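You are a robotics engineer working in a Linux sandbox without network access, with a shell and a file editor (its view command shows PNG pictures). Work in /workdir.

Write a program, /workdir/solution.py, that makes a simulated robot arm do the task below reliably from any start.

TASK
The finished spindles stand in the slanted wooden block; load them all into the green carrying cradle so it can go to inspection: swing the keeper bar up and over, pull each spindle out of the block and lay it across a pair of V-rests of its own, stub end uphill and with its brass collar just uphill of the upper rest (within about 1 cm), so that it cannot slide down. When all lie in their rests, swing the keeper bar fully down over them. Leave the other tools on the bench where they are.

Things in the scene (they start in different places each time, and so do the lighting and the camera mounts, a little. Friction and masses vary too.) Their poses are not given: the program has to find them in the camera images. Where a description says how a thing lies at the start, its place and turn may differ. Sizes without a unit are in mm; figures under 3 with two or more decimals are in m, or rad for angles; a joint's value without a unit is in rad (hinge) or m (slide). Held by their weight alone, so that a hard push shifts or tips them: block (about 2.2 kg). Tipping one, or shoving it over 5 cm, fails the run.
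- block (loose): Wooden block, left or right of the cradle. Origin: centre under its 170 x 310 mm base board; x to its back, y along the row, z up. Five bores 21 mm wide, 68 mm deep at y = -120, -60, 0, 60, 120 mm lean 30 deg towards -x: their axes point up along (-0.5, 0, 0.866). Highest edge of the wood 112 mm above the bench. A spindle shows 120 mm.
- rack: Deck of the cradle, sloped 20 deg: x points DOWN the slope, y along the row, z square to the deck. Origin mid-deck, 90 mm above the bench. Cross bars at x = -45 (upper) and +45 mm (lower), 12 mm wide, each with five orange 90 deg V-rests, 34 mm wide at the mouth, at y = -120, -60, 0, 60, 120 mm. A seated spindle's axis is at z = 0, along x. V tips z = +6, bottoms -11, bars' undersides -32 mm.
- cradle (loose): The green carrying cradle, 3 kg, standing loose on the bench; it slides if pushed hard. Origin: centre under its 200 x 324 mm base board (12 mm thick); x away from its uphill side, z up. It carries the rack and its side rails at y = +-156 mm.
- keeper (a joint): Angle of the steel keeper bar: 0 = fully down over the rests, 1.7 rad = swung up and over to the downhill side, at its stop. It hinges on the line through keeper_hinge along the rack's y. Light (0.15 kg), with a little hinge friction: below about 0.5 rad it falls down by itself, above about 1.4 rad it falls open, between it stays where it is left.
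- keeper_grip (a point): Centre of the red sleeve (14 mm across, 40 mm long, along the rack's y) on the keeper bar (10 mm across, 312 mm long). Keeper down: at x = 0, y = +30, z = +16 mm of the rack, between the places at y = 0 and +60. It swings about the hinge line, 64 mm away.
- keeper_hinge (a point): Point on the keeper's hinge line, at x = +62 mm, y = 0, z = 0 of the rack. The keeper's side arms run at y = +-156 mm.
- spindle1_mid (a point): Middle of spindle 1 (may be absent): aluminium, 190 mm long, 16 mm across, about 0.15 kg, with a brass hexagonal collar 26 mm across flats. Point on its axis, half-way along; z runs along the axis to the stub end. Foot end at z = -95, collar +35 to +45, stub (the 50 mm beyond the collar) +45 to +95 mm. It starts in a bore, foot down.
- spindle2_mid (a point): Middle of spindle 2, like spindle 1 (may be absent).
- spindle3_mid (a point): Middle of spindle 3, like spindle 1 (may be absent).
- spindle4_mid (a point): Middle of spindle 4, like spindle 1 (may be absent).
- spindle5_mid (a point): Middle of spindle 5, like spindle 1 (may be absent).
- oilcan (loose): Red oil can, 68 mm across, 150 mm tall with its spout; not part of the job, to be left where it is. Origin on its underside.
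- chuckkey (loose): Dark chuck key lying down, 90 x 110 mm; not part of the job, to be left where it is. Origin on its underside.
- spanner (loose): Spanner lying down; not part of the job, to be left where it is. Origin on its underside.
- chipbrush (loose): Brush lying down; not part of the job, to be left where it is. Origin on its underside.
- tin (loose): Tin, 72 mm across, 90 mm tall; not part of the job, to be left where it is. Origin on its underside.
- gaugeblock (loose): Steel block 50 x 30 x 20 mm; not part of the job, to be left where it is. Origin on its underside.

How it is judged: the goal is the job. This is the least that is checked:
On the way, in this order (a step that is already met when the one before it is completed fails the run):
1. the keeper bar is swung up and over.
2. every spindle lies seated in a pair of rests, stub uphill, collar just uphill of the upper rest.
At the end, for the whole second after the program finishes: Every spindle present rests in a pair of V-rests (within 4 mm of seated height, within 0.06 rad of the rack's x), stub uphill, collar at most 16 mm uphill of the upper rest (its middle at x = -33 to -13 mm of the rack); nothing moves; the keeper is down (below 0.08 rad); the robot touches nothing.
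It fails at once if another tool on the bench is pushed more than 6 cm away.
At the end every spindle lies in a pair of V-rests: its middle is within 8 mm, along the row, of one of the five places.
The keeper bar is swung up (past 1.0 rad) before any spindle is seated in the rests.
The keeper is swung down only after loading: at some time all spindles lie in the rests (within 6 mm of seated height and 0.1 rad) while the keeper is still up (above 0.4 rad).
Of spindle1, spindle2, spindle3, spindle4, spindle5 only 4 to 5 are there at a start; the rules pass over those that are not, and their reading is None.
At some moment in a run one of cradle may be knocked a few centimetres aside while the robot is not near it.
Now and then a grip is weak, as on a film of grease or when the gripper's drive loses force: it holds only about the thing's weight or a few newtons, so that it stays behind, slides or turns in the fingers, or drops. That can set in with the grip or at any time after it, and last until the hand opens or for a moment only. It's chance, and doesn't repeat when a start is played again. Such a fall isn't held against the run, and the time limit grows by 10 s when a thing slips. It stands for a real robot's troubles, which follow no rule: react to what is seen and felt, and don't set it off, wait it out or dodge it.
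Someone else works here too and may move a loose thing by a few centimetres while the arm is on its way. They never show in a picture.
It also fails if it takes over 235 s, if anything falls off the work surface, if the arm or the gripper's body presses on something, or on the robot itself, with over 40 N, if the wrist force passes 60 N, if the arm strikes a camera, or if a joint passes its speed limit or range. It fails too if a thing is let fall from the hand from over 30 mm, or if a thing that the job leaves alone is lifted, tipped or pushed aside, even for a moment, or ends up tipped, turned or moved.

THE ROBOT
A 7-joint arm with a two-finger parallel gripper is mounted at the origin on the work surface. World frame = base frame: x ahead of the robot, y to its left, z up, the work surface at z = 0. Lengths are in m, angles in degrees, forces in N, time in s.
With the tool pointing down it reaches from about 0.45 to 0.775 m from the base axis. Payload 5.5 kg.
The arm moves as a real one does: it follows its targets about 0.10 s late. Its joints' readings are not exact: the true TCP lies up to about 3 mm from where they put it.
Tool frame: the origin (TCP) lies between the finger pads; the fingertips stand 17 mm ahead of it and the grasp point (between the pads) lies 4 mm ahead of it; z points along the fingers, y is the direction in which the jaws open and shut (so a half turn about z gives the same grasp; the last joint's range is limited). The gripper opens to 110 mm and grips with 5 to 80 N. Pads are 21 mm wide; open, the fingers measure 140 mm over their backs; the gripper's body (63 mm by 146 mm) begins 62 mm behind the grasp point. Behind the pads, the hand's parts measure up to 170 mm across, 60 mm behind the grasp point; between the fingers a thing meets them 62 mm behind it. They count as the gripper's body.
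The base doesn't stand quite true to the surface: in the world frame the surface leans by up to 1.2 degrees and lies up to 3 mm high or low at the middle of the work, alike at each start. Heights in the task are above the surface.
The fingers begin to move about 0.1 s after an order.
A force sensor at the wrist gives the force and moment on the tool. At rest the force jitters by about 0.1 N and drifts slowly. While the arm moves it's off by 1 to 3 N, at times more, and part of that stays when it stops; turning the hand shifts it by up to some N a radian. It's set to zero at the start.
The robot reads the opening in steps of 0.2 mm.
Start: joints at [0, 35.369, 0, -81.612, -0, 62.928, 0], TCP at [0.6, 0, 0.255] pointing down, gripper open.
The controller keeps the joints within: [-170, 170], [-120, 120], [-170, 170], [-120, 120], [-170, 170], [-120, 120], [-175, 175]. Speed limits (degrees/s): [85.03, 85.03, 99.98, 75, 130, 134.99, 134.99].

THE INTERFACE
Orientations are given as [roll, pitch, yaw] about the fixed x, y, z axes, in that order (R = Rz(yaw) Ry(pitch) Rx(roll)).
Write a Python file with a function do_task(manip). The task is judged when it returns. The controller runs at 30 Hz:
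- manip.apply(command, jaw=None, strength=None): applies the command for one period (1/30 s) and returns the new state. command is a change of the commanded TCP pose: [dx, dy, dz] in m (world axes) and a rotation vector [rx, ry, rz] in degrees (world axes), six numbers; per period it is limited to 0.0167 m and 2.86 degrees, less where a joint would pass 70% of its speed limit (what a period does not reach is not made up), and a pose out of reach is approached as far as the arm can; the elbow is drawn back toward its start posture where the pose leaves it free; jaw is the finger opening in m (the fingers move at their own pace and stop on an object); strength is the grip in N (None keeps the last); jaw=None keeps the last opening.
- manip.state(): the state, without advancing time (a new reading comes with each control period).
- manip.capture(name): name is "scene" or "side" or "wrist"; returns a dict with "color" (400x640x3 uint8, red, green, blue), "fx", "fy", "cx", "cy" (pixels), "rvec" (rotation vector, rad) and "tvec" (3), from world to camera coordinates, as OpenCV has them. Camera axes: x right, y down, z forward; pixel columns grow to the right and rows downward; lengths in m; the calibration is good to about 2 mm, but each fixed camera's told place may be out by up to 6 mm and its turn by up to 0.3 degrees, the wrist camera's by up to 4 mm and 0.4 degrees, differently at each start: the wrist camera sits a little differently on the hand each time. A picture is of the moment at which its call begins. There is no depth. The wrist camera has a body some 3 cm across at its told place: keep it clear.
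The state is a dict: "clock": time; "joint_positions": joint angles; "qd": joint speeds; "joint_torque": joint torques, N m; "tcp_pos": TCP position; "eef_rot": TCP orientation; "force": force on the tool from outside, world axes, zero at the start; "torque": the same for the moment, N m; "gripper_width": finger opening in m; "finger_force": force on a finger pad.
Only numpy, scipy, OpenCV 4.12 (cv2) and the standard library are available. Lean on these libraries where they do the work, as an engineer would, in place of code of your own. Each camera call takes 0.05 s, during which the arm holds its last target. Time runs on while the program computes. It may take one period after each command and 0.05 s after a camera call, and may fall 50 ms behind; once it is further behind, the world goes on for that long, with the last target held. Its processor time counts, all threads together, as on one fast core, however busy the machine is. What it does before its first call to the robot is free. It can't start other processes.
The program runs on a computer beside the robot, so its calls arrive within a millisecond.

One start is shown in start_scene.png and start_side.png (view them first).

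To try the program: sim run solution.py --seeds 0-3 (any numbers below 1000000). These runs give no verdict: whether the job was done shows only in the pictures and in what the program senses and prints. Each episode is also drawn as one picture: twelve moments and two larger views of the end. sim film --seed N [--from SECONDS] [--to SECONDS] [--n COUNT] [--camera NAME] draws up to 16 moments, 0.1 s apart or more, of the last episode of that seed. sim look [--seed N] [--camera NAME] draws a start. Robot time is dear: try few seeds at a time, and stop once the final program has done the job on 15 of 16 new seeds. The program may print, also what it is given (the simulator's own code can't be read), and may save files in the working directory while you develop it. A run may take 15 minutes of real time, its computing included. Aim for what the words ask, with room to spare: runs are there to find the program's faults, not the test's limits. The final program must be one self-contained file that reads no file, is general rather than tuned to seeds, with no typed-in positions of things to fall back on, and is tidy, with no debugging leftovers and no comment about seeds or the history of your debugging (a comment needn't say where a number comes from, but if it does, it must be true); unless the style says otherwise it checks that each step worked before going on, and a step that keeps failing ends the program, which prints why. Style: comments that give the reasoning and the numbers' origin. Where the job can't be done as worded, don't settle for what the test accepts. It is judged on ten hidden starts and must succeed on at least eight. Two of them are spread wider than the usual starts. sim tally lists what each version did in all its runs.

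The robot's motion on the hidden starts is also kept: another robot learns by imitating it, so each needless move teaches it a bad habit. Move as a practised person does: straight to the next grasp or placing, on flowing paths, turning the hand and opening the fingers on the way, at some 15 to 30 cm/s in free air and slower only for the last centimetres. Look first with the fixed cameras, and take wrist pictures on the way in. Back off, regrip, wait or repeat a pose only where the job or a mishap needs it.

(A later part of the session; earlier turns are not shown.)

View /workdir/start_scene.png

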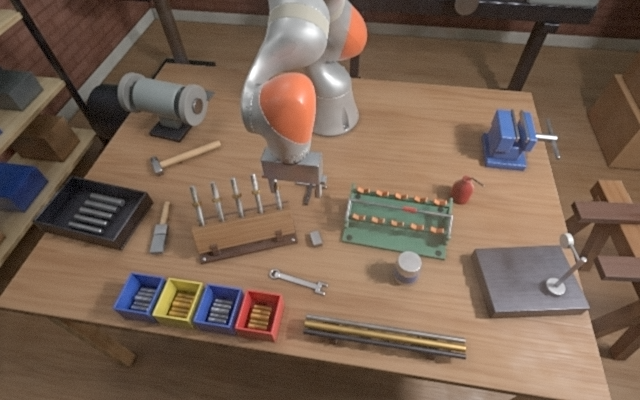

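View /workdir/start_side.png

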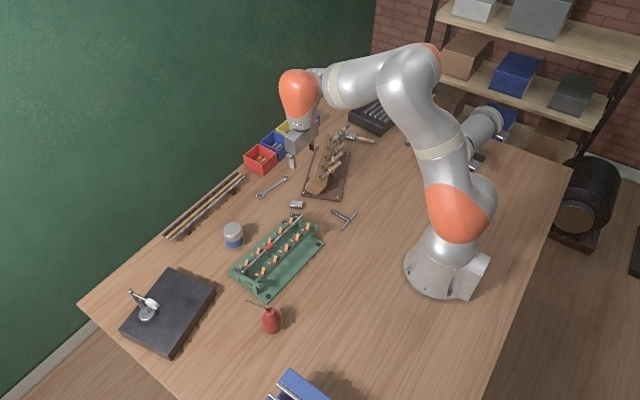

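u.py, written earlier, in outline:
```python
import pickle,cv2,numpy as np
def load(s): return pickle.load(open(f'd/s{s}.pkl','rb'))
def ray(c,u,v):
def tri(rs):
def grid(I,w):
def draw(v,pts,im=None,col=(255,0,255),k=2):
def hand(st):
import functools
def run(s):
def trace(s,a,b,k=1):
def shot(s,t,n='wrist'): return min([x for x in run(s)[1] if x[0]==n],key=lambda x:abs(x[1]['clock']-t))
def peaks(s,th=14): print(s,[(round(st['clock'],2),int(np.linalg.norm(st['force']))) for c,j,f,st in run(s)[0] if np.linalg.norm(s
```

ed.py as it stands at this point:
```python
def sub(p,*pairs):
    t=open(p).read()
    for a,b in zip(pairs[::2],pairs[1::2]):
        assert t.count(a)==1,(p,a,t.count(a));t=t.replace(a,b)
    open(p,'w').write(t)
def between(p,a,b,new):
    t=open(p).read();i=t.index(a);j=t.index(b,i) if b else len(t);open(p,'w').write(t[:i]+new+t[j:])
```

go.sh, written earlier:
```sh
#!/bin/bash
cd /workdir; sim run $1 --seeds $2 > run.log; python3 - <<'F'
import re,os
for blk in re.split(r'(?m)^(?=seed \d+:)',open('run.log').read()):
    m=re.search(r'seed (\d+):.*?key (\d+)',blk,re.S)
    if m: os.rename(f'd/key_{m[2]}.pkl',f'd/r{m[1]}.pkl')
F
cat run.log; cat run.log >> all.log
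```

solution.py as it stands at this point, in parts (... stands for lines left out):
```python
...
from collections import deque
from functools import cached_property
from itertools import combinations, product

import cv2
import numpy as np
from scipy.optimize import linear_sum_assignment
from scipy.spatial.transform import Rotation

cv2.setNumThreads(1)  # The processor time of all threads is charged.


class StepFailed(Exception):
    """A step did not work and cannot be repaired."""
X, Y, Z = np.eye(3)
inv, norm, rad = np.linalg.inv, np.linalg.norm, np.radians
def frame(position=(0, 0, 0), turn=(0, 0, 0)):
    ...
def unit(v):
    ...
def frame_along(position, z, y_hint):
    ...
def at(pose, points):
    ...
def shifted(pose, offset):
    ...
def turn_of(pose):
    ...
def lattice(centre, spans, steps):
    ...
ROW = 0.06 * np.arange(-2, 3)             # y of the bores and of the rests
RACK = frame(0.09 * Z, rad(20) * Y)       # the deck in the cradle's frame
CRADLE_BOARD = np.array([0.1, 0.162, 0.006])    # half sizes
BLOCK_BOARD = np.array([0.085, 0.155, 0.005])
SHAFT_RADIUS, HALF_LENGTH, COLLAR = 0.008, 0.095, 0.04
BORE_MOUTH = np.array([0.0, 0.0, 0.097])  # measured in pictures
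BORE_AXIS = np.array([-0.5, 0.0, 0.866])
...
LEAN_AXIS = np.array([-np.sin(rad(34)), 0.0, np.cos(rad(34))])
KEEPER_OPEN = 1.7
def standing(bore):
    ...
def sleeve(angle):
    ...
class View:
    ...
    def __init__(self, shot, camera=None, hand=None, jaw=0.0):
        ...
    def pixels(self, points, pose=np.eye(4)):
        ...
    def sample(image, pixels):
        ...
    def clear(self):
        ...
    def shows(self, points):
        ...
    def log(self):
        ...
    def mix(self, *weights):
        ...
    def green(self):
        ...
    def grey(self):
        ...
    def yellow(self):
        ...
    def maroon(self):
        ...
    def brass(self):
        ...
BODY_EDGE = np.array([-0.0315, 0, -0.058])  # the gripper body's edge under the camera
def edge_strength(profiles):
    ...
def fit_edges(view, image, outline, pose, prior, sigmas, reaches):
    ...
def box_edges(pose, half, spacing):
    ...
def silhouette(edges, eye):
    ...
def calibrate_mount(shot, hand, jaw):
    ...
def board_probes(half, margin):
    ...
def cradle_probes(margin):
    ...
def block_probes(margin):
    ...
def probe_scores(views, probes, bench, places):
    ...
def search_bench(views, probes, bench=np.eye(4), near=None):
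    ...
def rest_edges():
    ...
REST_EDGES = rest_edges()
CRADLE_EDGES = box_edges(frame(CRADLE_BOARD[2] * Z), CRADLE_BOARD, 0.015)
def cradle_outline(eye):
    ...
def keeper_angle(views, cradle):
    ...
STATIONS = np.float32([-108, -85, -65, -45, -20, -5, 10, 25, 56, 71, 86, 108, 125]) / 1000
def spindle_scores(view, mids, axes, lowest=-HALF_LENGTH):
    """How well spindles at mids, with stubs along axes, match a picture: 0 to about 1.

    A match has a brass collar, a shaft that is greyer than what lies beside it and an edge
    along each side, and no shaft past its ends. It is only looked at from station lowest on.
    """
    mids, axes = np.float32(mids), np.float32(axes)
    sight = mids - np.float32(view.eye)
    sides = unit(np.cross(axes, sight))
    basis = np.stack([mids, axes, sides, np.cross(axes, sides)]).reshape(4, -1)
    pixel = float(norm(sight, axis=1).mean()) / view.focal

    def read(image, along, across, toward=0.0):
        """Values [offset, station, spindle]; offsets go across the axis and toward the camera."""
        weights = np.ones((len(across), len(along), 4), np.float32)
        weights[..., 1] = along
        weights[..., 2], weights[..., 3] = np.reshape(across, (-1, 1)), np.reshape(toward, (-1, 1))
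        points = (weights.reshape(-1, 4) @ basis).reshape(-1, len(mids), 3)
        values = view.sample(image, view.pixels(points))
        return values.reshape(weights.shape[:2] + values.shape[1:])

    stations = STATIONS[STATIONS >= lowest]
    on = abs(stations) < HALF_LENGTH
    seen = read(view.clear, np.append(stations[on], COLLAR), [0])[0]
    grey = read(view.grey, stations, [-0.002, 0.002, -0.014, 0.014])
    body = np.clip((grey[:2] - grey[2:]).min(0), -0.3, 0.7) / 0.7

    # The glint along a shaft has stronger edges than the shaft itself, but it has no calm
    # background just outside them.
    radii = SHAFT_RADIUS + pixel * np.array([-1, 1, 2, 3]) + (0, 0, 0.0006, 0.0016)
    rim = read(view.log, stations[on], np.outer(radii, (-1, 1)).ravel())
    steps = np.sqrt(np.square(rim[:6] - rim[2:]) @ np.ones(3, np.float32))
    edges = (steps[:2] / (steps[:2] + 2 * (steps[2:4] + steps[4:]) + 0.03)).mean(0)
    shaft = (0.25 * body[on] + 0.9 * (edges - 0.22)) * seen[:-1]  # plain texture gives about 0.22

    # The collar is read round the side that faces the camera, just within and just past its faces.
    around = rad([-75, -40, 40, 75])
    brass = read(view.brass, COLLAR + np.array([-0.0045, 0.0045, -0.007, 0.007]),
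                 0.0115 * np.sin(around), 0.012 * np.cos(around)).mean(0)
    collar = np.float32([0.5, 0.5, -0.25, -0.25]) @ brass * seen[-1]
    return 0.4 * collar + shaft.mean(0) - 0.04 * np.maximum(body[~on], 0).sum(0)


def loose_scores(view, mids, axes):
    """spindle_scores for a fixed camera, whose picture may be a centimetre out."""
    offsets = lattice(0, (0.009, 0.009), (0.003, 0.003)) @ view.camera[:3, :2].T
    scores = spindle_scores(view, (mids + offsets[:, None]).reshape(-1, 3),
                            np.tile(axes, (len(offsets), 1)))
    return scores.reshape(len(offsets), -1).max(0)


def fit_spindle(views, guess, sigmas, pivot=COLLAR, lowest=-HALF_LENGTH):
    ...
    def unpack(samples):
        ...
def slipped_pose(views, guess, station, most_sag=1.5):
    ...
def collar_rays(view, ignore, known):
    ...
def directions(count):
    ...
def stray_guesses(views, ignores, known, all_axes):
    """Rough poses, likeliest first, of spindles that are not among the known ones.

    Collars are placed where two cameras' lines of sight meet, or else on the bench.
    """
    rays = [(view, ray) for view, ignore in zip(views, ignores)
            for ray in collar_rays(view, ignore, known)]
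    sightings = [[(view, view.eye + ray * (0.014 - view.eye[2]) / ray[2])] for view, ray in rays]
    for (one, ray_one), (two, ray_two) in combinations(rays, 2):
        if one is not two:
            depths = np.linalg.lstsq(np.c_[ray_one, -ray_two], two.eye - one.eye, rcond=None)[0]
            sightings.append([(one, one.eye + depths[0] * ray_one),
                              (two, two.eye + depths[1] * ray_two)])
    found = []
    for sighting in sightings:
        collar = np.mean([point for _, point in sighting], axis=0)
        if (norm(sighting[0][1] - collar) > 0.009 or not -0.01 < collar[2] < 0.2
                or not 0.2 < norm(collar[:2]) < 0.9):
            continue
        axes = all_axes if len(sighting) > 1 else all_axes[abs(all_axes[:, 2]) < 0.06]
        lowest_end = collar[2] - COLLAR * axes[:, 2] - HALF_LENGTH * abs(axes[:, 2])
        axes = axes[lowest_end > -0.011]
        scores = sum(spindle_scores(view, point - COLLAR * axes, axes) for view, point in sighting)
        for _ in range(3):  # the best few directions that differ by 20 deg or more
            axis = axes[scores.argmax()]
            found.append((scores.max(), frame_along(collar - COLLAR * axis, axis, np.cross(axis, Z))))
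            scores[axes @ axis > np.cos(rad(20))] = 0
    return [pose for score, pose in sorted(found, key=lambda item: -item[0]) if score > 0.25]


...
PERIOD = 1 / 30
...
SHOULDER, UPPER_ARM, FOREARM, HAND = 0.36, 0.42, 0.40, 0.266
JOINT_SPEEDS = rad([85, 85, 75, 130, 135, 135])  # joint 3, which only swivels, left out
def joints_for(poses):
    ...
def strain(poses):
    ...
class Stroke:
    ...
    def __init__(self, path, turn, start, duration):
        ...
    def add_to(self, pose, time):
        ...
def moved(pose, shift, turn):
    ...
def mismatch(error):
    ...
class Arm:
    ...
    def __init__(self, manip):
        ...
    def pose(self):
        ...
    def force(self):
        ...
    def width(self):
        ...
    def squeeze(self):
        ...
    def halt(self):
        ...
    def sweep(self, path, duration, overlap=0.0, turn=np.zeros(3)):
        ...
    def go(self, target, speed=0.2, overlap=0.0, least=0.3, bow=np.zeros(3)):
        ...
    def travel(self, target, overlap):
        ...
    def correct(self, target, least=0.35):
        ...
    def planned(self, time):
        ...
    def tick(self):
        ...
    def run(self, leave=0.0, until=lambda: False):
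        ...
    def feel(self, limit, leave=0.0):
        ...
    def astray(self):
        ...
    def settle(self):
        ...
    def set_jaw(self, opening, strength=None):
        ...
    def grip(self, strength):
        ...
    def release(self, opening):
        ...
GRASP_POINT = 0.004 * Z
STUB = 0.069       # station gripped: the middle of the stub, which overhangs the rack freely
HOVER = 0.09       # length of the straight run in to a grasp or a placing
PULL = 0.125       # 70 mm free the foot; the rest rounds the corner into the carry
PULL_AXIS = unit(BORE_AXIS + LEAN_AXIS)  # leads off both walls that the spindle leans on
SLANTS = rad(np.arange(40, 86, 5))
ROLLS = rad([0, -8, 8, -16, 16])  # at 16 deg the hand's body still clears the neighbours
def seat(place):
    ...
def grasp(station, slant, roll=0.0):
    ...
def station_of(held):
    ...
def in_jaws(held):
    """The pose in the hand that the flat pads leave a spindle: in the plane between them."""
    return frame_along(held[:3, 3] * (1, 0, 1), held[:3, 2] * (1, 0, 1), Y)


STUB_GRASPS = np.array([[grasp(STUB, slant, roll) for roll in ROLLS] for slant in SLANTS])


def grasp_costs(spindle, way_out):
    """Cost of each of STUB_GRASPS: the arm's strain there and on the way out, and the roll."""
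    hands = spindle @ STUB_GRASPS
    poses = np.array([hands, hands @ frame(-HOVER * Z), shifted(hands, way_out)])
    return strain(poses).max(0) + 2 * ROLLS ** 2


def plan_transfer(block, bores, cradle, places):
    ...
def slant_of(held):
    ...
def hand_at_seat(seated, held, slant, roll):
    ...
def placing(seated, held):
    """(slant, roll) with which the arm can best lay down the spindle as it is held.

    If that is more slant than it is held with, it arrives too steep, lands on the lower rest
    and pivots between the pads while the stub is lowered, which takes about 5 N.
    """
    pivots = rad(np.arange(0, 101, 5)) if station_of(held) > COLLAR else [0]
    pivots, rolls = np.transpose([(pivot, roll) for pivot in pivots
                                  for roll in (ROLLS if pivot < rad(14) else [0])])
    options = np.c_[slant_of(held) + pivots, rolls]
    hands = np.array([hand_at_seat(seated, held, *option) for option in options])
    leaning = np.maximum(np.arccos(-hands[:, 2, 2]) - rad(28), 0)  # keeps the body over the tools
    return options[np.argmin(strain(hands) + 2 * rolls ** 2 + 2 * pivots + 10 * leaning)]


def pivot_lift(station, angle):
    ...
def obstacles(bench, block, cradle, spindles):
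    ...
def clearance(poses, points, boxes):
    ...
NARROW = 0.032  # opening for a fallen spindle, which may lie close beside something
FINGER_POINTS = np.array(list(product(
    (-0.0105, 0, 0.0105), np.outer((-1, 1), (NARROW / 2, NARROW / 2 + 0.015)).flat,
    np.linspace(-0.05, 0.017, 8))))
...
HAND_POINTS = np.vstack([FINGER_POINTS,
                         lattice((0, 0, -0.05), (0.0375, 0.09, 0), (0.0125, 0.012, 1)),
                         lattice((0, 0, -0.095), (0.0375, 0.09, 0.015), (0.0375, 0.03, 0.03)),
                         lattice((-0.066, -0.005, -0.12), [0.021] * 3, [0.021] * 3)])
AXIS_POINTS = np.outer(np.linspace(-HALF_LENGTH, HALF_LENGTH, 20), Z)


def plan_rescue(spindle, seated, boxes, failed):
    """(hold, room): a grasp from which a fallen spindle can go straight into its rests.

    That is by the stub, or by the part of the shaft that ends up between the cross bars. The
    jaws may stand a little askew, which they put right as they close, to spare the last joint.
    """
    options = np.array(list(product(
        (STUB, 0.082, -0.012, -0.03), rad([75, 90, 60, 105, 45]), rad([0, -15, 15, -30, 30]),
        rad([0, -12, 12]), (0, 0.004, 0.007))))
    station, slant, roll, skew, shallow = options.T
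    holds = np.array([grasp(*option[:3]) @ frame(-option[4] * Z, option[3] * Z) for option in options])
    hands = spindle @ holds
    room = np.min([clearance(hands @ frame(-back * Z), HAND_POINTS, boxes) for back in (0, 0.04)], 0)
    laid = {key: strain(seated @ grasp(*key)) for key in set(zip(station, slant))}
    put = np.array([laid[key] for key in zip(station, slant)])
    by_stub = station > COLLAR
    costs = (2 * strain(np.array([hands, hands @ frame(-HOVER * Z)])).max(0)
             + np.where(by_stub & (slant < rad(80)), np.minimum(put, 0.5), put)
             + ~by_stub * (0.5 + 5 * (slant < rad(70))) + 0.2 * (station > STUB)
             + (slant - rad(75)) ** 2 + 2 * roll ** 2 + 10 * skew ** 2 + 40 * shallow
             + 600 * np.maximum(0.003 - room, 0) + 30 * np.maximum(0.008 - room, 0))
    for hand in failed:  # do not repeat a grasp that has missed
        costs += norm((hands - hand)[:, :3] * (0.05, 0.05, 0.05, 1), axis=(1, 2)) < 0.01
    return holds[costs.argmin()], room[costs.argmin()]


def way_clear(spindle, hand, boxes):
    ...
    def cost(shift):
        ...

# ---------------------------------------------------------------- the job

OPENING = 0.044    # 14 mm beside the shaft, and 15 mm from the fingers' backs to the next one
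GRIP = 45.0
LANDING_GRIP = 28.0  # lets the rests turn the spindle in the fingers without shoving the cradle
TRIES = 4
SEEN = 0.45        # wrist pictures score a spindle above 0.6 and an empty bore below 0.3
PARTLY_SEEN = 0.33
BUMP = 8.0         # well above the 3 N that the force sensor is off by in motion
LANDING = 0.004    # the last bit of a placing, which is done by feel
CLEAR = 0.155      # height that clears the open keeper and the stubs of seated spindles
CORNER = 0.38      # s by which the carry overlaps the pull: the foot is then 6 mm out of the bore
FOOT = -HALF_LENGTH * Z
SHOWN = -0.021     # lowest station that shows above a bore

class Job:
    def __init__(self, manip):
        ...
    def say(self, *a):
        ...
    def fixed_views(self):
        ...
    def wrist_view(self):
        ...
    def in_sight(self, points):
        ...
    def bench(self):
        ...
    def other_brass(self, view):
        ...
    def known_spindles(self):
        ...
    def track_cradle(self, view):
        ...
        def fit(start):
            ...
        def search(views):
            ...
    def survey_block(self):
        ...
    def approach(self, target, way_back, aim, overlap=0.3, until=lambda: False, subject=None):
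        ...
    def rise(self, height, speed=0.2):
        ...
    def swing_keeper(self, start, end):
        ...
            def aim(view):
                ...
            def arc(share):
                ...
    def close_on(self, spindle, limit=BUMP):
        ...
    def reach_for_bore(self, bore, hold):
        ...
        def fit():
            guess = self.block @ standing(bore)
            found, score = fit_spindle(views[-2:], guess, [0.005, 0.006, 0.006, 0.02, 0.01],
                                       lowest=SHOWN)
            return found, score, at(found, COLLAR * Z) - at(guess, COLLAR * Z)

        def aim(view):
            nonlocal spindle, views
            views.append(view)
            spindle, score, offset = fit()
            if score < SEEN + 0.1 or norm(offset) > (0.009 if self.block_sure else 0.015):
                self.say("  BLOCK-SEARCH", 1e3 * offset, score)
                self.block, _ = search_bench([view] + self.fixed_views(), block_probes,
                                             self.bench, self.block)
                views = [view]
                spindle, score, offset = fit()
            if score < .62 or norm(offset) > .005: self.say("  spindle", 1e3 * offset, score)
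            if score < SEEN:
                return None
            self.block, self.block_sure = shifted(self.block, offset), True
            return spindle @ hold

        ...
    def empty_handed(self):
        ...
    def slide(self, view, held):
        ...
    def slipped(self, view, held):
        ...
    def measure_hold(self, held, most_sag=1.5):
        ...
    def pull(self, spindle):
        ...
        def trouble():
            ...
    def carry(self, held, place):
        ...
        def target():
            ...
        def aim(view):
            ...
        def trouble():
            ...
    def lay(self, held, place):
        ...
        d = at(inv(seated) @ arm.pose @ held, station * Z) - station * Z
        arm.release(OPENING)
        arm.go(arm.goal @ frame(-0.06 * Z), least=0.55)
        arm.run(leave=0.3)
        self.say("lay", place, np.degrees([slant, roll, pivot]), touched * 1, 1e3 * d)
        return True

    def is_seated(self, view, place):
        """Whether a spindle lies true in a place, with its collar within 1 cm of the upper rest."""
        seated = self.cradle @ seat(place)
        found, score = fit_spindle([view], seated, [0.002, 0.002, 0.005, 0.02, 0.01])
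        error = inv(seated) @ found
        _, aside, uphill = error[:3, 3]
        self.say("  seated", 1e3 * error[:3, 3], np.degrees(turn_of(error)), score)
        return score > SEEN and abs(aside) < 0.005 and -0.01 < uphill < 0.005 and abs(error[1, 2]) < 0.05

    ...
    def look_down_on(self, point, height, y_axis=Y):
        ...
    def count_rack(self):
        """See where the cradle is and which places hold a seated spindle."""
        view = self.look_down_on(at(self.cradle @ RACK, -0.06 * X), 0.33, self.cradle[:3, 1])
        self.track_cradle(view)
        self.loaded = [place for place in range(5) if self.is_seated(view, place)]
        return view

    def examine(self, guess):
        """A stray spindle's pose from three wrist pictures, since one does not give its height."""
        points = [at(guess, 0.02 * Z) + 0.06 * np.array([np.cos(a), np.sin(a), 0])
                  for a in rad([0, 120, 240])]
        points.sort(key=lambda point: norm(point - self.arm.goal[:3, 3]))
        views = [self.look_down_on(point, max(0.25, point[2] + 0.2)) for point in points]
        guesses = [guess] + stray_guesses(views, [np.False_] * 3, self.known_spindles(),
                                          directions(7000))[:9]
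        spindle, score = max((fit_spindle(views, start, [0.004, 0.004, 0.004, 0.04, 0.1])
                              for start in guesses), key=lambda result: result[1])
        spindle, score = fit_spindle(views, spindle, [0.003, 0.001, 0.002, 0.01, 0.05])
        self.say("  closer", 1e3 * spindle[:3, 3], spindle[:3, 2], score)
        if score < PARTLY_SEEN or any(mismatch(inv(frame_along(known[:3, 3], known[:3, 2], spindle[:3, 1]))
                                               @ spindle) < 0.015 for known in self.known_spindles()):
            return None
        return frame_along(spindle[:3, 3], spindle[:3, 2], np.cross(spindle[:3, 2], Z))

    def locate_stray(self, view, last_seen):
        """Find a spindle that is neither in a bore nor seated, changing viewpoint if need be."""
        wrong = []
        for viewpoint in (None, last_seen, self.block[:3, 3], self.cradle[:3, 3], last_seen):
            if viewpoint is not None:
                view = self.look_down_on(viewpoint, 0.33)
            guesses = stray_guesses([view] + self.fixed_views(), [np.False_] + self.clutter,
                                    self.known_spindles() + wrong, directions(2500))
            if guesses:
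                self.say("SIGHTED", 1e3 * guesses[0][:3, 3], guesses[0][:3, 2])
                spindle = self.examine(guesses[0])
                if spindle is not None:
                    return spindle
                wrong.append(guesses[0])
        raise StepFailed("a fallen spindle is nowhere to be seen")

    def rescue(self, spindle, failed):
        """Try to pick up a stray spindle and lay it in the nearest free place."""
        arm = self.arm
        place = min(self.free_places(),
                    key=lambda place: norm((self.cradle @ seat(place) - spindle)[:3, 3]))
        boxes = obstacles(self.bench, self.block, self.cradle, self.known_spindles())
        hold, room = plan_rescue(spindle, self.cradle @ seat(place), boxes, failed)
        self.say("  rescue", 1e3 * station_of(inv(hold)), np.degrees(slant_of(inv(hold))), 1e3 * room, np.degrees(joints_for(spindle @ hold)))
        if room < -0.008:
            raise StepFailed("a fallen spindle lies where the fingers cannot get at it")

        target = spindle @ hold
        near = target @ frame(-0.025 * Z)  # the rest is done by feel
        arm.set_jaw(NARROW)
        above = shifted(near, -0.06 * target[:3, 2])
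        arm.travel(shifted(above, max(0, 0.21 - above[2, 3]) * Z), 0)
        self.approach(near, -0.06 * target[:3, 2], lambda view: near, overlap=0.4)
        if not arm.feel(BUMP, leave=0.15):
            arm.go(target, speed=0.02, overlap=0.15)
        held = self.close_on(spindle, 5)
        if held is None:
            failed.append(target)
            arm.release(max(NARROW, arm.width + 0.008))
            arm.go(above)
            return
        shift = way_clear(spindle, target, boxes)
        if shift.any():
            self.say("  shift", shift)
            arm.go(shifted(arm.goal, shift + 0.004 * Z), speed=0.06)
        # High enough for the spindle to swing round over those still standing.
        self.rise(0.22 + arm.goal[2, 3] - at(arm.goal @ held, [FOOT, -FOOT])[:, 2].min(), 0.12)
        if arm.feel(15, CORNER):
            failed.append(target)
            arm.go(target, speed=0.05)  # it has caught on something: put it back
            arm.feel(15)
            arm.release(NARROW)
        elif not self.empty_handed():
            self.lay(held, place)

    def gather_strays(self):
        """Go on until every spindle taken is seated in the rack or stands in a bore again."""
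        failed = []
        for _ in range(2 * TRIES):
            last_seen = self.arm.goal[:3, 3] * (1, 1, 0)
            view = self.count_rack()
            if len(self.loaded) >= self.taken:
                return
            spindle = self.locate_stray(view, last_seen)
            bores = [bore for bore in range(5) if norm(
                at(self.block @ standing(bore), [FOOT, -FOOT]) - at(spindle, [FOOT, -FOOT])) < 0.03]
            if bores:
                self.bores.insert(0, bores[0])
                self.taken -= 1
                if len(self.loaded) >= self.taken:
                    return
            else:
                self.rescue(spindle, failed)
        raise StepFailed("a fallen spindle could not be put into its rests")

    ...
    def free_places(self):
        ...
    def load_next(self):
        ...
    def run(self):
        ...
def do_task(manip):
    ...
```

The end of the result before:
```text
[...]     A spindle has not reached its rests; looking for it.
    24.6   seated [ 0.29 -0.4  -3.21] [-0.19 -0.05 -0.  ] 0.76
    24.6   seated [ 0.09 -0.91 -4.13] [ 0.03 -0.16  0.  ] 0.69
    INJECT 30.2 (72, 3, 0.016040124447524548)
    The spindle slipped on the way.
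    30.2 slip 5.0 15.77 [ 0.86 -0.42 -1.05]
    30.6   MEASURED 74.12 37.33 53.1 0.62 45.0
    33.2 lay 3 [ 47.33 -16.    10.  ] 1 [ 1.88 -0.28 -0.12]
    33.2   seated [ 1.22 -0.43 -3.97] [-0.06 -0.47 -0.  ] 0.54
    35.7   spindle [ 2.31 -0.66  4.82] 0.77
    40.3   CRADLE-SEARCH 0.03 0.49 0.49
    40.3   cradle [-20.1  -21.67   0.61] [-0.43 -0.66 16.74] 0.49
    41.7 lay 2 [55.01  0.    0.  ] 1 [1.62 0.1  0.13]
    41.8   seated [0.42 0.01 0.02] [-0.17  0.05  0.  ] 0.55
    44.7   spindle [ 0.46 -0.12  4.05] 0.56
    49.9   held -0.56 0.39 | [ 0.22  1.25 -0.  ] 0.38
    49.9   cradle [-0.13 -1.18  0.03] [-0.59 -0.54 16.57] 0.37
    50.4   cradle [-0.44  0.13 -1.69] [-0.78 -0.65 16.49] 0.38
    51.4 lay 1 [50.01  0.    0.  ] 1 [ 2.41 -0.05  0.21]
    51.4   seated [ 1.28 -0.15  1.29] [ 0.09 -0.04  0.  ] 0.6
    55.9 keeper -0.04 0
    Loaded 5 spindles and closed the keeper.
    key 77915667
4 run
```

```bash
cd /workdir; python3 -c "
from u import *
show([(9,22.3),(9,23.3),(9,44.7),(9,10.95),(9,12.5),(9,49.9),(3,15.7),(3,17.1),(1,37.6),(3,44.5),(8,31.5),(9,55.9)])"
```

View /workdir/m.png

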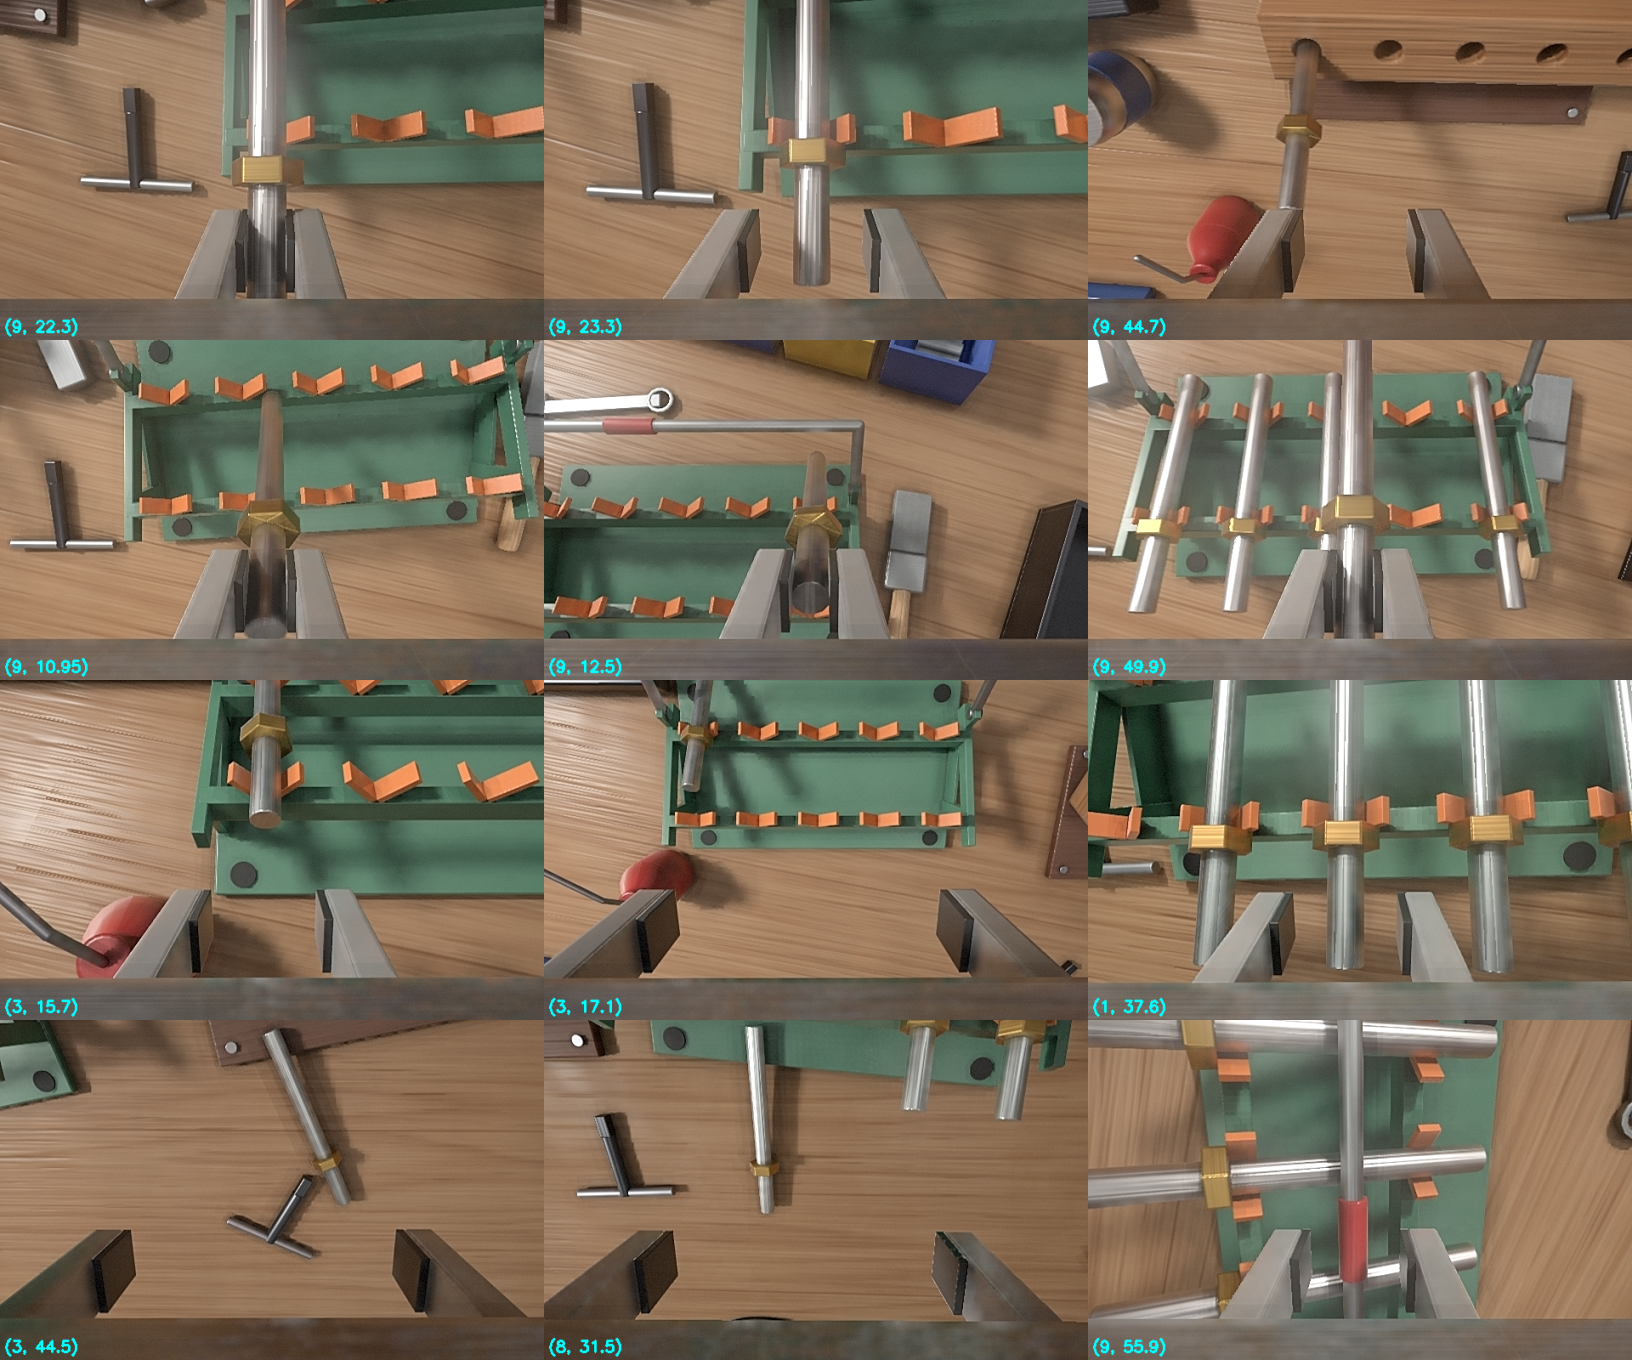

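```bash
cd /workdir; python3 - <<'E'
from ed import *
D='src/d_spindle.py';J='src/g_job.py';P='src/f_plan.py'
sub(D,'rad([-75, -40, 40, 75])','rad([-75, -40, 0, 40, 75])','def loose_scores','''def shows_collar(view, spindle):
    """Whether there is brass on the side of the spindle's collar that faces the camera."""
    collar, axis = at(spindle, COLLAR * Z), spindle[:3, 2]
    side = unit(np.cross(axis, collar - view.eye))
    points = collar + 0.012 * np.cross(axis, side) + np.outer(np.arange(-3, 4), 0.002 * side)
    return view.sample(view.brass, view.pixels(points)[None]).mean() > 0.5


def loose_scores''','not 0.2 < norm(collar[:2]) < 0.9','not 0.2 < norm(collar[:2]) < 0.85')
sub(P,'''    leaning = np.maximum(np.arccos(-hands[:, 2, 2]) - rad(28), 0)  # keeps the body over the tools
    return options[np.argmin(strain(hands) + 2 * rolls ** 2 + 2 * pivots + 10 * leaning)]''',
'''    return options[np.argmin(strain(hands) + stoop(hands) + 2 * rolls ** 2 + 2 * pivots)]''',
'def grasp_costs','''def stoop(hands):
    """Cost of tilting the hand until its body dips to where the 150 mm oil can could be."""
    lowest = hands[..., 2, 3] - 0.056 * hands[..., 2, 2] - abs(hands[..., 2, :2]) @ (0.0315, 0.085)
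    return 100 * np.maximum(0.157 - lowest, 0)


def grasp_costs''','strain(poses).max(0) + 2','strain(poses).max(0) + stoop(hands) + 2',
'def plan_rescue(spindle, seated, boxes, failed):','''def tool_spots(views, bench, spindle):
    """Places near a fallen spindle where every picture shows grey or black instead of bench."""
    spots = at(bench, lattice((*spindle[:2, 3], 0.008), (0.14, 0.14, 0), (0.004, 0.004, 1)))
    grey = np.min([view.sample(view.grey - np.median(view.grey), view.pixels(spots)[None])[0]
                   for view in views], axis=0)
    local = at(inv(spindle), spots)
    elsewhere = (norm(local[:, :2], axis=1) > 0.014) | (abs(local[:, 2]) > 0.1)
    return spots[(grey > 0.7) & elsewhere]


def plan_rescue(spindle, seated, boxes, tools, failed):''','''    for hand in failed:''','''    if len(tools):
        fingers = FINGER_POINTS @ hands[:, :3, :3].transpose(0, 2, 1) + hands[:, None, :3, 3]
        gaps = KDTree(tools).query(fingers, distance_upper_bound=0.01)[0].min(1)
        costs += 400 * np.maximum(0.01 - gaps, 0)
    for hand in failed:''')
sub('src/a_base.py','from scipy.spatial.transform','from scipy.spatial import KDTree\nfrom scipy.spatial.transform')
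between(J,'        if score < PARTLY_SEEN or any','    def locate_stray','''        if score < SEEN or any(alike(spindle, known) for known in self.known_spindles()):
            return None
        return (frame_along(spindle[:3, 3], spindle[:3, 2], np.cross(spindle[:3, 2], Z)),
                tool_spots(views, self.bench, spindle))

''')
between(J,'            bores = [bore for bore in range(5) if norm(','            if bores:','''            bores = [bore for bore in range(5) if alike(spindle, self.block @ standing(bore))]
''')
sub(D,'def shows_collar','''def alike(one, other):
    """Whether two spindle poses can be the same spindle: middles and stubs about agree."""
    points = np.outer((0, HALF_LENGTH), Z)
    return norm(at(one, points) - at(other, points), axis=1).max() < 0.014


def shows_collar''')
sub(J,'''SEEN = 0.45        # wrist pictures score a spindle above 0.6 and an empty bore below 0.3
PARTLY_SEEN = 0.33
''','''SEEN = 0.33        # wrist pictures score a spindle 0.4 to 0.9, an empty bore or place about 0.2
''','score < SEEN + 0.1 or norm(offset) > (0.009 if self.block_sure else 0.015)','score < SEEN + 0.12 or norm(offset) > (0.01 if self.block_sure else 0.02)',
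'''fit_spindle(views[-2:], guess, [0.005, 0.006, 0.006, 0.02, 0.01],
                                       lowest=SHOWN)''','''fit_spindle(views[-2:], guess, sigmas, lowest=SHOWN)''','''            guess = self.block @ standing(bore)
''','''            guess = self.block @ standing(bore)
            sigmas = ([0.003, 0.005, 0.005] if self.block_sure else [0.005, 0.008, 0.006]) + [0.02, 0.01]
''','''                views = [view]
''','''                views, self.block_sure = [view], False
''','''            if score < SEEN:
                return None
            self.block''','''            if score < SEEN or not shows_collar(view, spindle):
                return None
            self.block''',
'''        return score > SEEN and abs(aside) < 0.005 and -0.01 < uphill < 0.005 and abs(error[1, 2]) < 0.05''',
'''        return (score > least and shows_collar(view, found) and abs(error[1, 2]) < 0.05
                and abs(aside) < 0.005 and -0.008 < uphill < 0.005)''','def is_seated(self, view, place)','def is_seated(self, view, place, least=SEEN)',
'''        self.loaded = [place for place in range(5) if self.is_seated(view, place)]''','''        # From here the whole length shows, so a spindle that lies true matches well.
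        self.loaded = [place for place in range(5) if self.is_seated(view, place, SEEN + 0.15)]''',
'''                spindle = self.examine(guesses[0])
                if spindle is not None:
                    return spindle''','''                finding = self.examine(guesses[0])
                if finding is not None:
                    return finding''','def rescue(self, spindle, failed)','def rescue(self, spindle, tools, failed)','boxes, failed)','boxes, tools, failed)',
'spindle = self.locate_stray','spindle, tools = self.locate_stray','self.rescue(spindle, failed)','self.rescue(spindle, tools, failed)',
'''        """A stray spindle's pose from three wrist pictures, since one does not give its height."""''',
'''        """(pose, nearby tools) of a stray spindle, or None. Its height takes several pictures."""''')
E
echo '{"salt":1,"grips":[2,4],"when":[28,100],"dur":[8,12],"jaw":[0.0163,0.017]}' > inj.json
cat src/*.py > solution.py; cat > f.sh <<'E'
grep -v -e ' bore ' -e drawn, -e 'seated.* -\?0\.[012][0-9]*$' -e 'seated.* 0\.[6-9][0-9]*$' -e '  cradle' -e '  spindle.* 0\.[6-9]' -e ' key '
E
./go.sh inj.py 10-14 | sh f.sh
```

```text
seed 10: ran (44.59 s, 0.74 s of it while the program computed)
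  peaks (forces smoothed over 0.04 s; joint_speed as a share of its limit): {'wrist_N': 5.66, 'joint_speed': 0.64}
  printed:
    4.9 keeper 1.72 0
    5.0 bores [ 0.45  0.48  0.46  0.48 -0.02]
    12.9 lay 4 [60.01  0.    0.  ] 1 [-1.25 -0.03  0.02]
    INJECT 18.2 (51, 8, 0.016330467402169327)
    The spindle slipped on the way.
    18.2 slip 5.0 15.77 [ 0.65 -1.84 -1.99]
    18.6   MEASURED 98.93 29.37 79.73 0.51 0.0
    The spindle slipped on the way.
    18.7 slip 0.0 11.61 [-0.19  0.01 -2.41]
    A spindle has not reached its rests; looking for it.
    21.1 SIGHTED [-576.04 -433.71   16.09] [ 0.01  1.   -0.05]
    29.6   closer [-578.15 -435.55   15.12] [-0.02  1.   -0.  ] 0.05
    34.7 SIGHTED [244.56 -61.45  14.4 ] [-1.    0.05 -0.01]
    37.3   closer [245.02 -60.73   6.27] [-1.    0.05  0.05] 0.72
    37.3   rescue -31.81 105.0 -1.6 [-10.41  44.14 125.24  -4.97  28.51  -2.97]
    38.0 RE-AIM 0.0 1
    40.3 RE-AIM 0.0 1
    41.5 RE-AIM 0.0 1
    42.7 RE-AIM 0.0 1
    Stopped: the hand cannot be brought to its target.
seed 11: ran (53.93 s, 1.04 s of it while the program computed)
  peaks (forces smoothed over 0.04 s; joint_speed as a share of its limit): {'wrist_N': 21.47, 'joint_speed': 0.58}; upsets: ['cradle knocked at 25.3 s']
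  printed:
    4.8 keeper 1.72 0
    4.9 bores [0.52 0.42 0.56 0.56 0.58]
    12.0 lay 4 [65.01  0.    0.  ] 1 [-2.59  0.11 -0.08]
    INJECT 16.8 (47, 9, 0.01661576261807289)
    The spindle slipped on the way.
    16.8 slip 5.0 15.77 [-0.58 -1.84 -1.41]
    17.2   MEASURED 70.53 38.18 81.13 0.2 0.0
    The spindle slipped on the way.
    17.3 slip 0.0 11.83 [ 0.14 -0.39 -1.27]
    A spindle has not reached its rests; looking for it.
    19.4 SIGHTED [343.29  -7.68  13.73] [-1.   -0.08  0.01]
    22.2   closer [354.95  -7.11  13.96] [-0.98 -0.16 -0.07] 0.71
    22.3   rescue -13.81 105.32 -0.47 [  0.42  43.4  117.66  -3.3   29.74   6.32]
    25.1   grip 15.11 [-0.19 -0.79 10.08]
    27.6   CRADLE-SEARCH 0.26 0.45 0.45
    29.1 lay 0 [105.31   0.     0.  ] 1 [ 1.39 -0.26  0.14]
    INJECT 35.8 (67, 8, 0.016500540199207072)
    The spindle slipped on the way.
    35.8 slip 5.0 15.77 [ 0.49 -1.61 -0.47]
    36.2   MEASURED 99.81 22.36 80.84 0.51 0.0
    The spindle slipped on the way.
    36.4 slip 0.0 11.61 [ 0.22 -0.3  -2.58]
    A spindle has not reached its rests; looking for it.
    37.8 SIGHTED [350.29 441.09  81.28] [-0.72  0.18 -0.67]
    40.3   closer [350.92 437.86  80.89] [-0.73  0.2  -0.65] 0.06
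    42.5 SIGHTED [484.79 132.69 155.28] [-0.67 -0.09 -0.74]
    44.9   closer [489.39 133.89 150.67] [-0.71 -0.04 -0.7 ] 0.14
    46.7 SIGHTED [519.06 181.42  12.45] [ 0.26 -0.96  0.04]
    49.8   closer [524.68 182.81  18.35] [ 0.23 -0.97 -0.08] 0.14
    Stopped: a fallen spindle is nowhere to be seen.
seed 12: stopped at 235.01 s: out of time (235.01 s, 5.67 s of it while the program computed)
  peaks (forces smoothed over 0.04 s; joint_speed as a share of its limit): {'wrist_N': 16.47, 'joint_speed': 0.59}; upsets: ['cradle knocked at 9.4 s']
  printed:
    4.7 keeper 1.75 0
    4.8 bores [0.08 0.81 0.85 0.85 0.71]
    A spindle has not reached its rests; looking for it.
    8.4 SIGHTED [367.46 244.75  12.77] [ 0.98 -0.17  0.03]
    11.9   closer [542.99 258.25  13.52] [-1.   -0.01  0.05] 0.15
    13.3 SIGHTED [536.45 249.04 149.01] [-0.9   0.07 -0.43]
    15.8   closer [527.95 249.29 116.21] [-0.55 -0.07  0.83] 0.58
    A spindle has not reached its rests; looking for it.
    19.3   CRADLE-SEARCH 0.29 0.6 0.6
    19.4 SIGHTED [ 418.68 -232.34   28.23] [-0.07 -0.94  0.33]
    21.7   closer [ 421.66 -233.96   22.59] [-0.1  -0.92  0.39] 0.09
    24.7 SIGHTED [473.35 247.09 129.94] [0.9  0.06 0.44]
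    27.2   closer [528.84 249.52 115.33] [-0.56 -0.07  0.83] 0.56
    A spindle has not reached its rests; looking for it.
    30.6 SIGHTED [627.7  -26.27   9.62] [ 0.11  0.98 -0.14]
    33.1   closer [628.91 -27.99  12.43] [ 0.13  0.98 -0.14] 0.07
    34.9 SIGHTED [542.   246.34 121.72] [-0.87 -0.07  0.49]
    37.4   closer [527.71 249.27 117.06] [-0.55 -0.07  0.83] 0.52
    A spindle has not reached its rests; looking for it.
    40.8 SIGHTED [627.   -26.01   7.72] [ 0.11  0.98 -0.14]
    43.3   closer [626.75 -26.93   4.71] [ 0.13  0.99 -0.09] 0.05
    45.0 SIGHTED [472.46 244.67 120.35] [ 0.87 -0.08  0.49]
    47.6   closer [525.99 249.18 118.92] [-0.55 -0.07  0.83] 0.56
    A spindle has not reached its rests; looking for it.
    51.1 SIGHTED [627.7  -26.27   9.62] [ 0.11  0.98 -0.14]
    53.6   closer [628.56 -27.16   8.44] [ 0.13  0.98 -0.15] 0.05
    55.3 SIGHTED [473.23 247.11 129.7 ] [0.9  0.06 0.44]
    57.9   closer [528.72 249.56 114.76] [-0.56 -0.07  0.83] 0.56
    A spindle has not reached its rests; looking for it.
    61.4 SIGHTED [627.7  -26.27   9.62] [ 0.11  0.98 -0.14]
    63.9   closer [626.76 -26.89   4.68] [ 0.13  0.99 -0.09] 0.06
    65.7 SIGHTED [470.8  246.04 128.56] [0.93 0.09 0.37]
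    68.2   closer [528.75 249.55 115.21] [-0.56 -0.07  0.82] 0.56
    A spindle has not reached its rests; looking for it.
    71.7 SIGHTED [628.02 -27.57   8.85] [ 0.11  0.98 -0.14]
    74.2   closer [626.9  -27.68   5.35] [ 0.13  0.99 -0.09] 0.05
    76.0 SIGHTED [544.2  245.41 154.65] [-0.93 -0.1  -0.37]
    78.7   closer [527.54 249.31 115.19] [-0.54 -0.07  0.84] 0.56
    A spindle has not reached its rests; looking for it.
    82.1 SIGHTED [594.07  17.25   0.42] [ 0.98 -0.17  0.03]
    84.6   closer [593.18  14.26   1.5 ] [ 0.99 -0.17 -0.  ] 0.1
    86.2 SIGHTED [542.75 246.27 157.37] [-0.89 -0.12 -0.44]
    88.7   closer [528.07 249.33 116.  ] [-0.55 -0.07  0.83] 0.56
    A spindle has not reached its rests; looking for it.
    92.1 SIGHTED [594.07  17.25   0.42] [ 0.98 -0.17  0.03]
    94.6   closer [593.43  14.67   1.61] [ 0.98 -0.21  0.01] 0.1
    96.3 SIGHTED [470.89 245.94 128.75] [0.93 0.09 0.37]
    99.0   closer [528.59 249.42 114.99] [-0.56 -0.07  0.83] 0.57
    A spindle has not reached its rests; looking for it.
    102.5 SIGHTED [594.07  17.25   0.42] [ 0.98 -0.17  0.03]
    105.0   closer [594.11  15.01   2.67] [ 0.98 -0.2   0.02] 0.09
    106.6 SIGHTED [542.46 245.7  156.73] [-0.89 -0.12 -0.44]
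    109.2   closer [527.79 249.38 115.93] [-0.55 -0.07  0.83] 0.56
    A spindle has not reached its rests; looking for it.
    112.5 SIGHTED [593.77  18.4    1.13] [ 0.98 -0.17  0.03]
    115.1   closer [592.85  14.17   1.41] [ 0.99 -0.16 -0.  ] 0.09
    116.6 SIGHTED [472.17 246.45 133.07] [0.93 0.09 0.37]
    119.2   closer [527.31 249.22 115.32] [-0.54 -0.07  0.84] 0.56
    A spindle has not reached its rests; looking for it.
    122.7 SIGHTED [629.24 -28.13   9.88] [ 0.11  0.98 -0.14]
    125.2   closer [628.75 -27.91  10.95] [ 0.13  0.98 -0.14] 0.05
    127.0 SIGHTED [544.35 245.4  155.23] [-0.93 -0.1  -0.37]
    129.6   closer [527.72 249.43 115.86] [-0.54 -0.07  0.84] 0.56
    A spindle has not reached its rests; looking for it.
    132.9 SIGHTED [628.04 -27.38   8.85] [ 0.11  0.98 -0.14]
    135.5   closer [580.92  21.85  64.69] [ 0.64 -0.2   0.75] 0.12
    137.2 SIGHTED [540.88 248.66 120.72] [-0.84 -0.11  0.54]
    139.9   closer [527.81 249.23 115.67] [-0.54 -0.07  0.84] 0.53
    A spindle has not reached its rests; looking for it.
    143.3 SIGHTED [628.04 -27.38   8.85] [ 0.11  0.98 -0.14]
    145.8   closer [583.55  20.06  60.48] [ 0.6  -0.12  0.79] 0.15
    147.5 SIGHTED [471.44 246.55 130.2 ] [0.93 0.09 0.37]
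    150.1   closer [528.44 249.44 115.06] [-0.56 -0.07  0.82] 0.56
    A spindle has not reached its rests; looking for it.
    153.5 SIGHTED [628.04 -27.38   8.85] [ 0.11  0.98 -0.14]
    156.1   closer [626.94 -27.4    5.38] [ 0.13  0.99 -0.08] 0.06
    157.8 SIGHTED [473.18 247.08 129.65] [0.9  0.06 0.44]
    160.4   closer [529.71 249.62 114.84] [-0.58 -0.07  0.81] 0.55
    A spindle has not reached its rests; looking for it.
    163.8 SIGHTED [627.7  -26.27   9.62] [ 0.11  0.98 -0.14]
    166.3   closer [628.54 -27.55   9.52] [ 0.13  0.98 -0.12] 0.06
    168.0 SIGHTED [472.86 247.02 129.23] [0.9  0.06 0.44]
    170.6   closer [528.63 249.43 114.31] [-0.56 -0.07  0.83] 0.56
    A spindle has not reached its rests; looking for it.
    174.0 SIGHTED [628.04 -27.38   8.85] [ 0.11  0.98 -0.14]
    176.6   closer [626.68 -27.19   4.79] [ 0.13  0.99 -0.08] 0.06
    178.3 SIGHTED [472.04 246.34 132.92] [0.93 0.09 0.37]
    180.9   closer [529.75 249.54 115.79] [-0.58 -0.07  0.81] 0.55
    A spindle has not reached its rests; looking for it.
    184.3 SIGHTED [627.7  -26.27   9.62] [ 0.11  0.98 -0.14]
    186.9   closer [627.   -27.15   5.63] [ 0.12  0.99 -0.1 ] 0.05
    188.6 SIGHTED [471.06 246.74 129.93] [0.93 0.09 0.37]
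    191.2   closer [528.53 249.52 115.28] [-0.56 -0.07  0.83] 0.56
    A spindle has not reached its rests; looking for it.
    194.6 SIGHTED [628.04 -27.38   8.85] [ 0.11  0.98 -0.14]
    197.2   closer [626.63 -27.15   4.41] [ 0.13  0.99 -0.08] 0.06
    198.9 SIGHTED [472.04 245.71 132.51] [0.93 0.09 0.37]
    201.4   closer [528.13 249.31 115.79] [-0.55 -0.07  0.83] 0.57
    A spindle has not reached its rests; looking for it.
    204.9 SIGHTED [594.07  17.25   0.42] [ 0.98 -0.17  0.03]
    207.4   closer [594.05  14.79   2.1 ] [ 0.98 -0.19  0.04] 0.1
    209.0 SIGHTED [472.12 246.52 133.08] [0.93 0.09 0.37]
    211.6   closer [527.29 249.28 115.6 ] [-0.54 -0.07  0.84] 0.56
    A spindle has not reached its rests; looking for it.
    215.0 SIGHTED [628.05 -26.66   8.99] [ 0.11  0.98 -0.14]
    217.6   closer [626.87 -27.25   5.25] [ 0.13  0.99 -0.08] 0.06
    219.3 SIGHTED [543.91 245.25 154.71] [-0.93 -0.1  -0.37]
    221.9   closer [527.77 249.35 115.18] [-0.54 -0.07  0.84] 0.56
    A spindle has not reached its rests; looking for it.
    225.2 SIGHTED [628.04 -27.38   8.85] [ 0.11  0.98 -0.14]
    227.8   closer [626.87 -27.46   5.15] [ 0.13  0.99 -0.09] 0.06
    229.5 SIGHTED [541.12 248.59 120.72] [-0.84 -0.11  0.54]
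    232.1   closer [527.53 249.26 116.26] [-0.54 -0.07  0.84] 0.52
    A spindle has not reached its rests; looking for it.
seed 13: ran (103.97 s, 2.53 s of it while the program computed)
  peaks (forces smoothed over 0.04 s; joint_speed as a share of its limit): {'wrist_N': 34.03, 'joint_speed': 0.61}; upsets: ['cradle was moved 32 mm at 1.0 s', 'cradle knocked at 47.6 s']
  printed:
    1.6   CRADLE-SEARCH 0.24 0.52 0.52
    4.6 keeper 1.71 0
    4.7 bores [0.67 0.66 0.62 0.64 0.59]
    11.7 lay 0 [75. -8.  5.] 1 [ 2.32 -0.35 -0.35]
    INJECT 16.9 (57, 11, 0.01665965655961158)
    The spindle slipped on the way.
    17.0 slip 5.0 15.77 [ 1.39  0.12 -1.01]
    17.4   MEASURED 100.67 27.0 84.75 0.41 0.0
    The spindle slipped on the way.
    17.6 slip 0.0 11.83 [ 0.8   0.23 -2.38]
    A spindle has not reached its rests; looking for it.
    19.1 SIGHTED [368.8   66.45  18.19] [-0.68 -0.73 -0.05]
    21.6   closer [370.82  69.2   14.16] [-0.69 -0.72 -0.08] 0.64
    21.7   rescue -13.04 105.0 1.85 [ 15.36  44.23 115.96 -10.94  29.19 -20.91]
    29.0 lay 4 [104.99   0.     0.  ] 1 [-3.75 -0.13  0.01]
    INJECT 36.8 (98, 8, 0.016397791045363135)
    The spindle slipped on the way.
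    36.8 slip 5.0 15.77 [ 1.11  0.   -0.85]
    37.2   MEASURED 63.14 69.48 29.96 0.25 0.0
    The spindle slipped on the way.
    37.3 slip 0.0 11.61 [ 0.29  0.54 -0.11]
    A spindle has not reached its rests; looking for it.
    38.4 SIGHTED [306.93 -83.78  14.98] [-0.74 -0.65  0.16]
    40.9   closer [306.86 -84.1    6.46] [-0.79 -0.61  0.07] 0.7
    41.0   rescue 67.19 105.32 -2.36 [-18.87  45.53 121.8  -13.29  36.51 -33.83]
    43.6   grip 0.44 [-1.07 -5.71 24.01]
    45.4 SIGHTED [323.32 -98.67  16.11] [-0.94 -0.31  0.11]
    47.9   closer [324.83 -99.3   13.34] [-0.96 -0.29 -0.03] 0.59
    48.0   rescue -13.81 105.32 -3.34 [-18.96  46.34 113.57   6.06  39.7  -31.58]
    52.9   CRADLE-SEARCH 0.08 0.8 0.8
    54.6 lay 2 [105.5   0.    0. ] 1 [ 6.38 -0.48 -6.94]
    56.2   CRADLE-SEARCH 0.52 0.54 0.54
    64.6 lay 1 [70.22 -8.    0.  ] 1 [ 6.29  0.04 -6.93]
    64.6   seated [-1.02  0.13 -4.16] [-0.04  0.06  0.  ] 0.4
    A spindle has not reached its rests; looking for it.
    65.9 SIGHTED [ 561.77 -233.06   80.4 ] [-0.98  0.16  0.09]
    68.4   closer [ 554.19 -231.72   61.61] [-0.81  0.22  0.54] 0.74
    68.5   rescue 69.0 75.0 13.44 [-22.38  51.25  80.6   -2.5   65.93  -6.06]
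    71.5   shift [ 0.14 -0.05  0.  ]
    74.3   CRADLE-SEARCH 0.08 0.57 0.57
    74.4 SIGHTED [ 613.45 -244.64   70.19] [-0.98  0.16  0.09]
    76.9   closer [ 609.21 -252.37   63.38] [-0.8   0.23  0.55] 0.69
    77.0   rescue 69.0 75.0 14.31 [-22.22  58.17  65.89  -2.13  74.5   -5.52]
    81.7   held 0.25 0.35 | [ 0.11 28.85 -0.03] 0.58
    The spindle slipped on the way.
    81.7 slip 45.0 15.11 [-2.77  0.89 -3.  ]
    82.1   MEASURED 59.83 46.72 57.76 0.58 45.0
    84.8 lay 1 [56.72 -8.   10.  ] 1 [ 2.55 -0.37 -0.4 ]
    The spindle slipped or stuck while being drawn.
    90.5   MEASURED 73.72 64.82 55.46 0.69 4.88
    90.5 drawn -0.3
    96.8 lay 3 [69.98  0.    5.  ] 1 [-1.28  0.07 -0.18]
    101.3 keeper -0.03 0
    Loaded 5 spindles and closed the keeper.
seed 14: ran (69.49 s, 1.29 s of it while the program computed)
  peaks (forces smoothed over 0.04 s; joint_speed as a share of its limit): {'wrist_N': 17.97, 'joint_speed': 0.58}; upsets: ['cradle knocked at 18.0 s']
  printed:
    4.1 keeper 1.68 0
    4.2 bores [0.6  0.08 0.65 0.61 0.61]
    10.8 lay 0 [55.01  0.    0.  ] 1 [ 1.86 -0.21  0.13]
    10.9   seated [-0.08 -0.48 -5.69] [-0.13  0.03  0.  ] 0.46
    INJECT 16.0 (48, 10, 0.016317744649337915)
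    The spindle slipped on the way.
    16.0 slip 5.0 15.77 [-0.74  1.28 -1.69]
    16.4   MEASURED 98.62 49.58 55.99 0.46 0.0
    The spindle slipped on the way.
    16.6 slip 0.0 11.61 [-0.21  0.46 -1.67]
    A spindle has not reached its rests; looking for it.
    18.8   CRADLE-SEARCH 0.36 0.64 0.64
    18.9 SIGHTED [341.61 136.03  -2.1 ] [-0.38  0.93 -0.  ]
    22.2   closer [374.74 188.33  10.92] [-0.91 -0.41 -0.08] 0.75
    22.3   rescue -31.04 105.0 5.56 [ 26.34  48.53 104.1    0.53  37.73   1.35]
    29.2 lay 4 [105.   0.   0.] 1 [-1.16 -0.24 -0.04]
    INJECT 35.5 (47, 10, 0.01646819687571216)
    The spindle slipped on the way.
    35.5 slip 5.0 15.77 [ 0.09  0.85 -1.32]
    35.9   MEASURED 63.5 27.43 79.81 0.33 0.0
    The spindle slipped on the way.
    36.1 slip 0.0 11.61 [ 0.    0.13 -1.25]
    A spindle has not reached its rests; looking for it.
    38.9 SIGHTED [258.02 299.01  14.82] [-0.99 -0.17 -0.02]
    43.2   closer [263.91 300.45  10.22] [-0.99 -0.15 -0.03] 0.64
    43.2   rescue -31.04 105.0 3.38 [ 41.47  47.64 108.19  12.22  35.86  22.39]
    50.9 lay 3 [105.   0.   0.] 1 [ 5.78 -0.23  0.99]
    The spindle slipped or stuck while being drawn.
    56.6   MEASURED 73.64 60.9 54.4 0.62 6.62
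    56.6 drawn -0.08
    61.1   held -1.03 0.37 | [-0.33 16.91  0.05] 0.31
    62.8 lay 2 [60.01  0.    0.  ] 1 [-0.96 -0.21 -0.06]
    62.8   seated [-0.15  0.09 -5.19] [ 0.14 -0.07  0.  ] 0.43
    67.3 keeper -0.03 0
    Loaded 4 spindles and closed the keeper.
5 run
```

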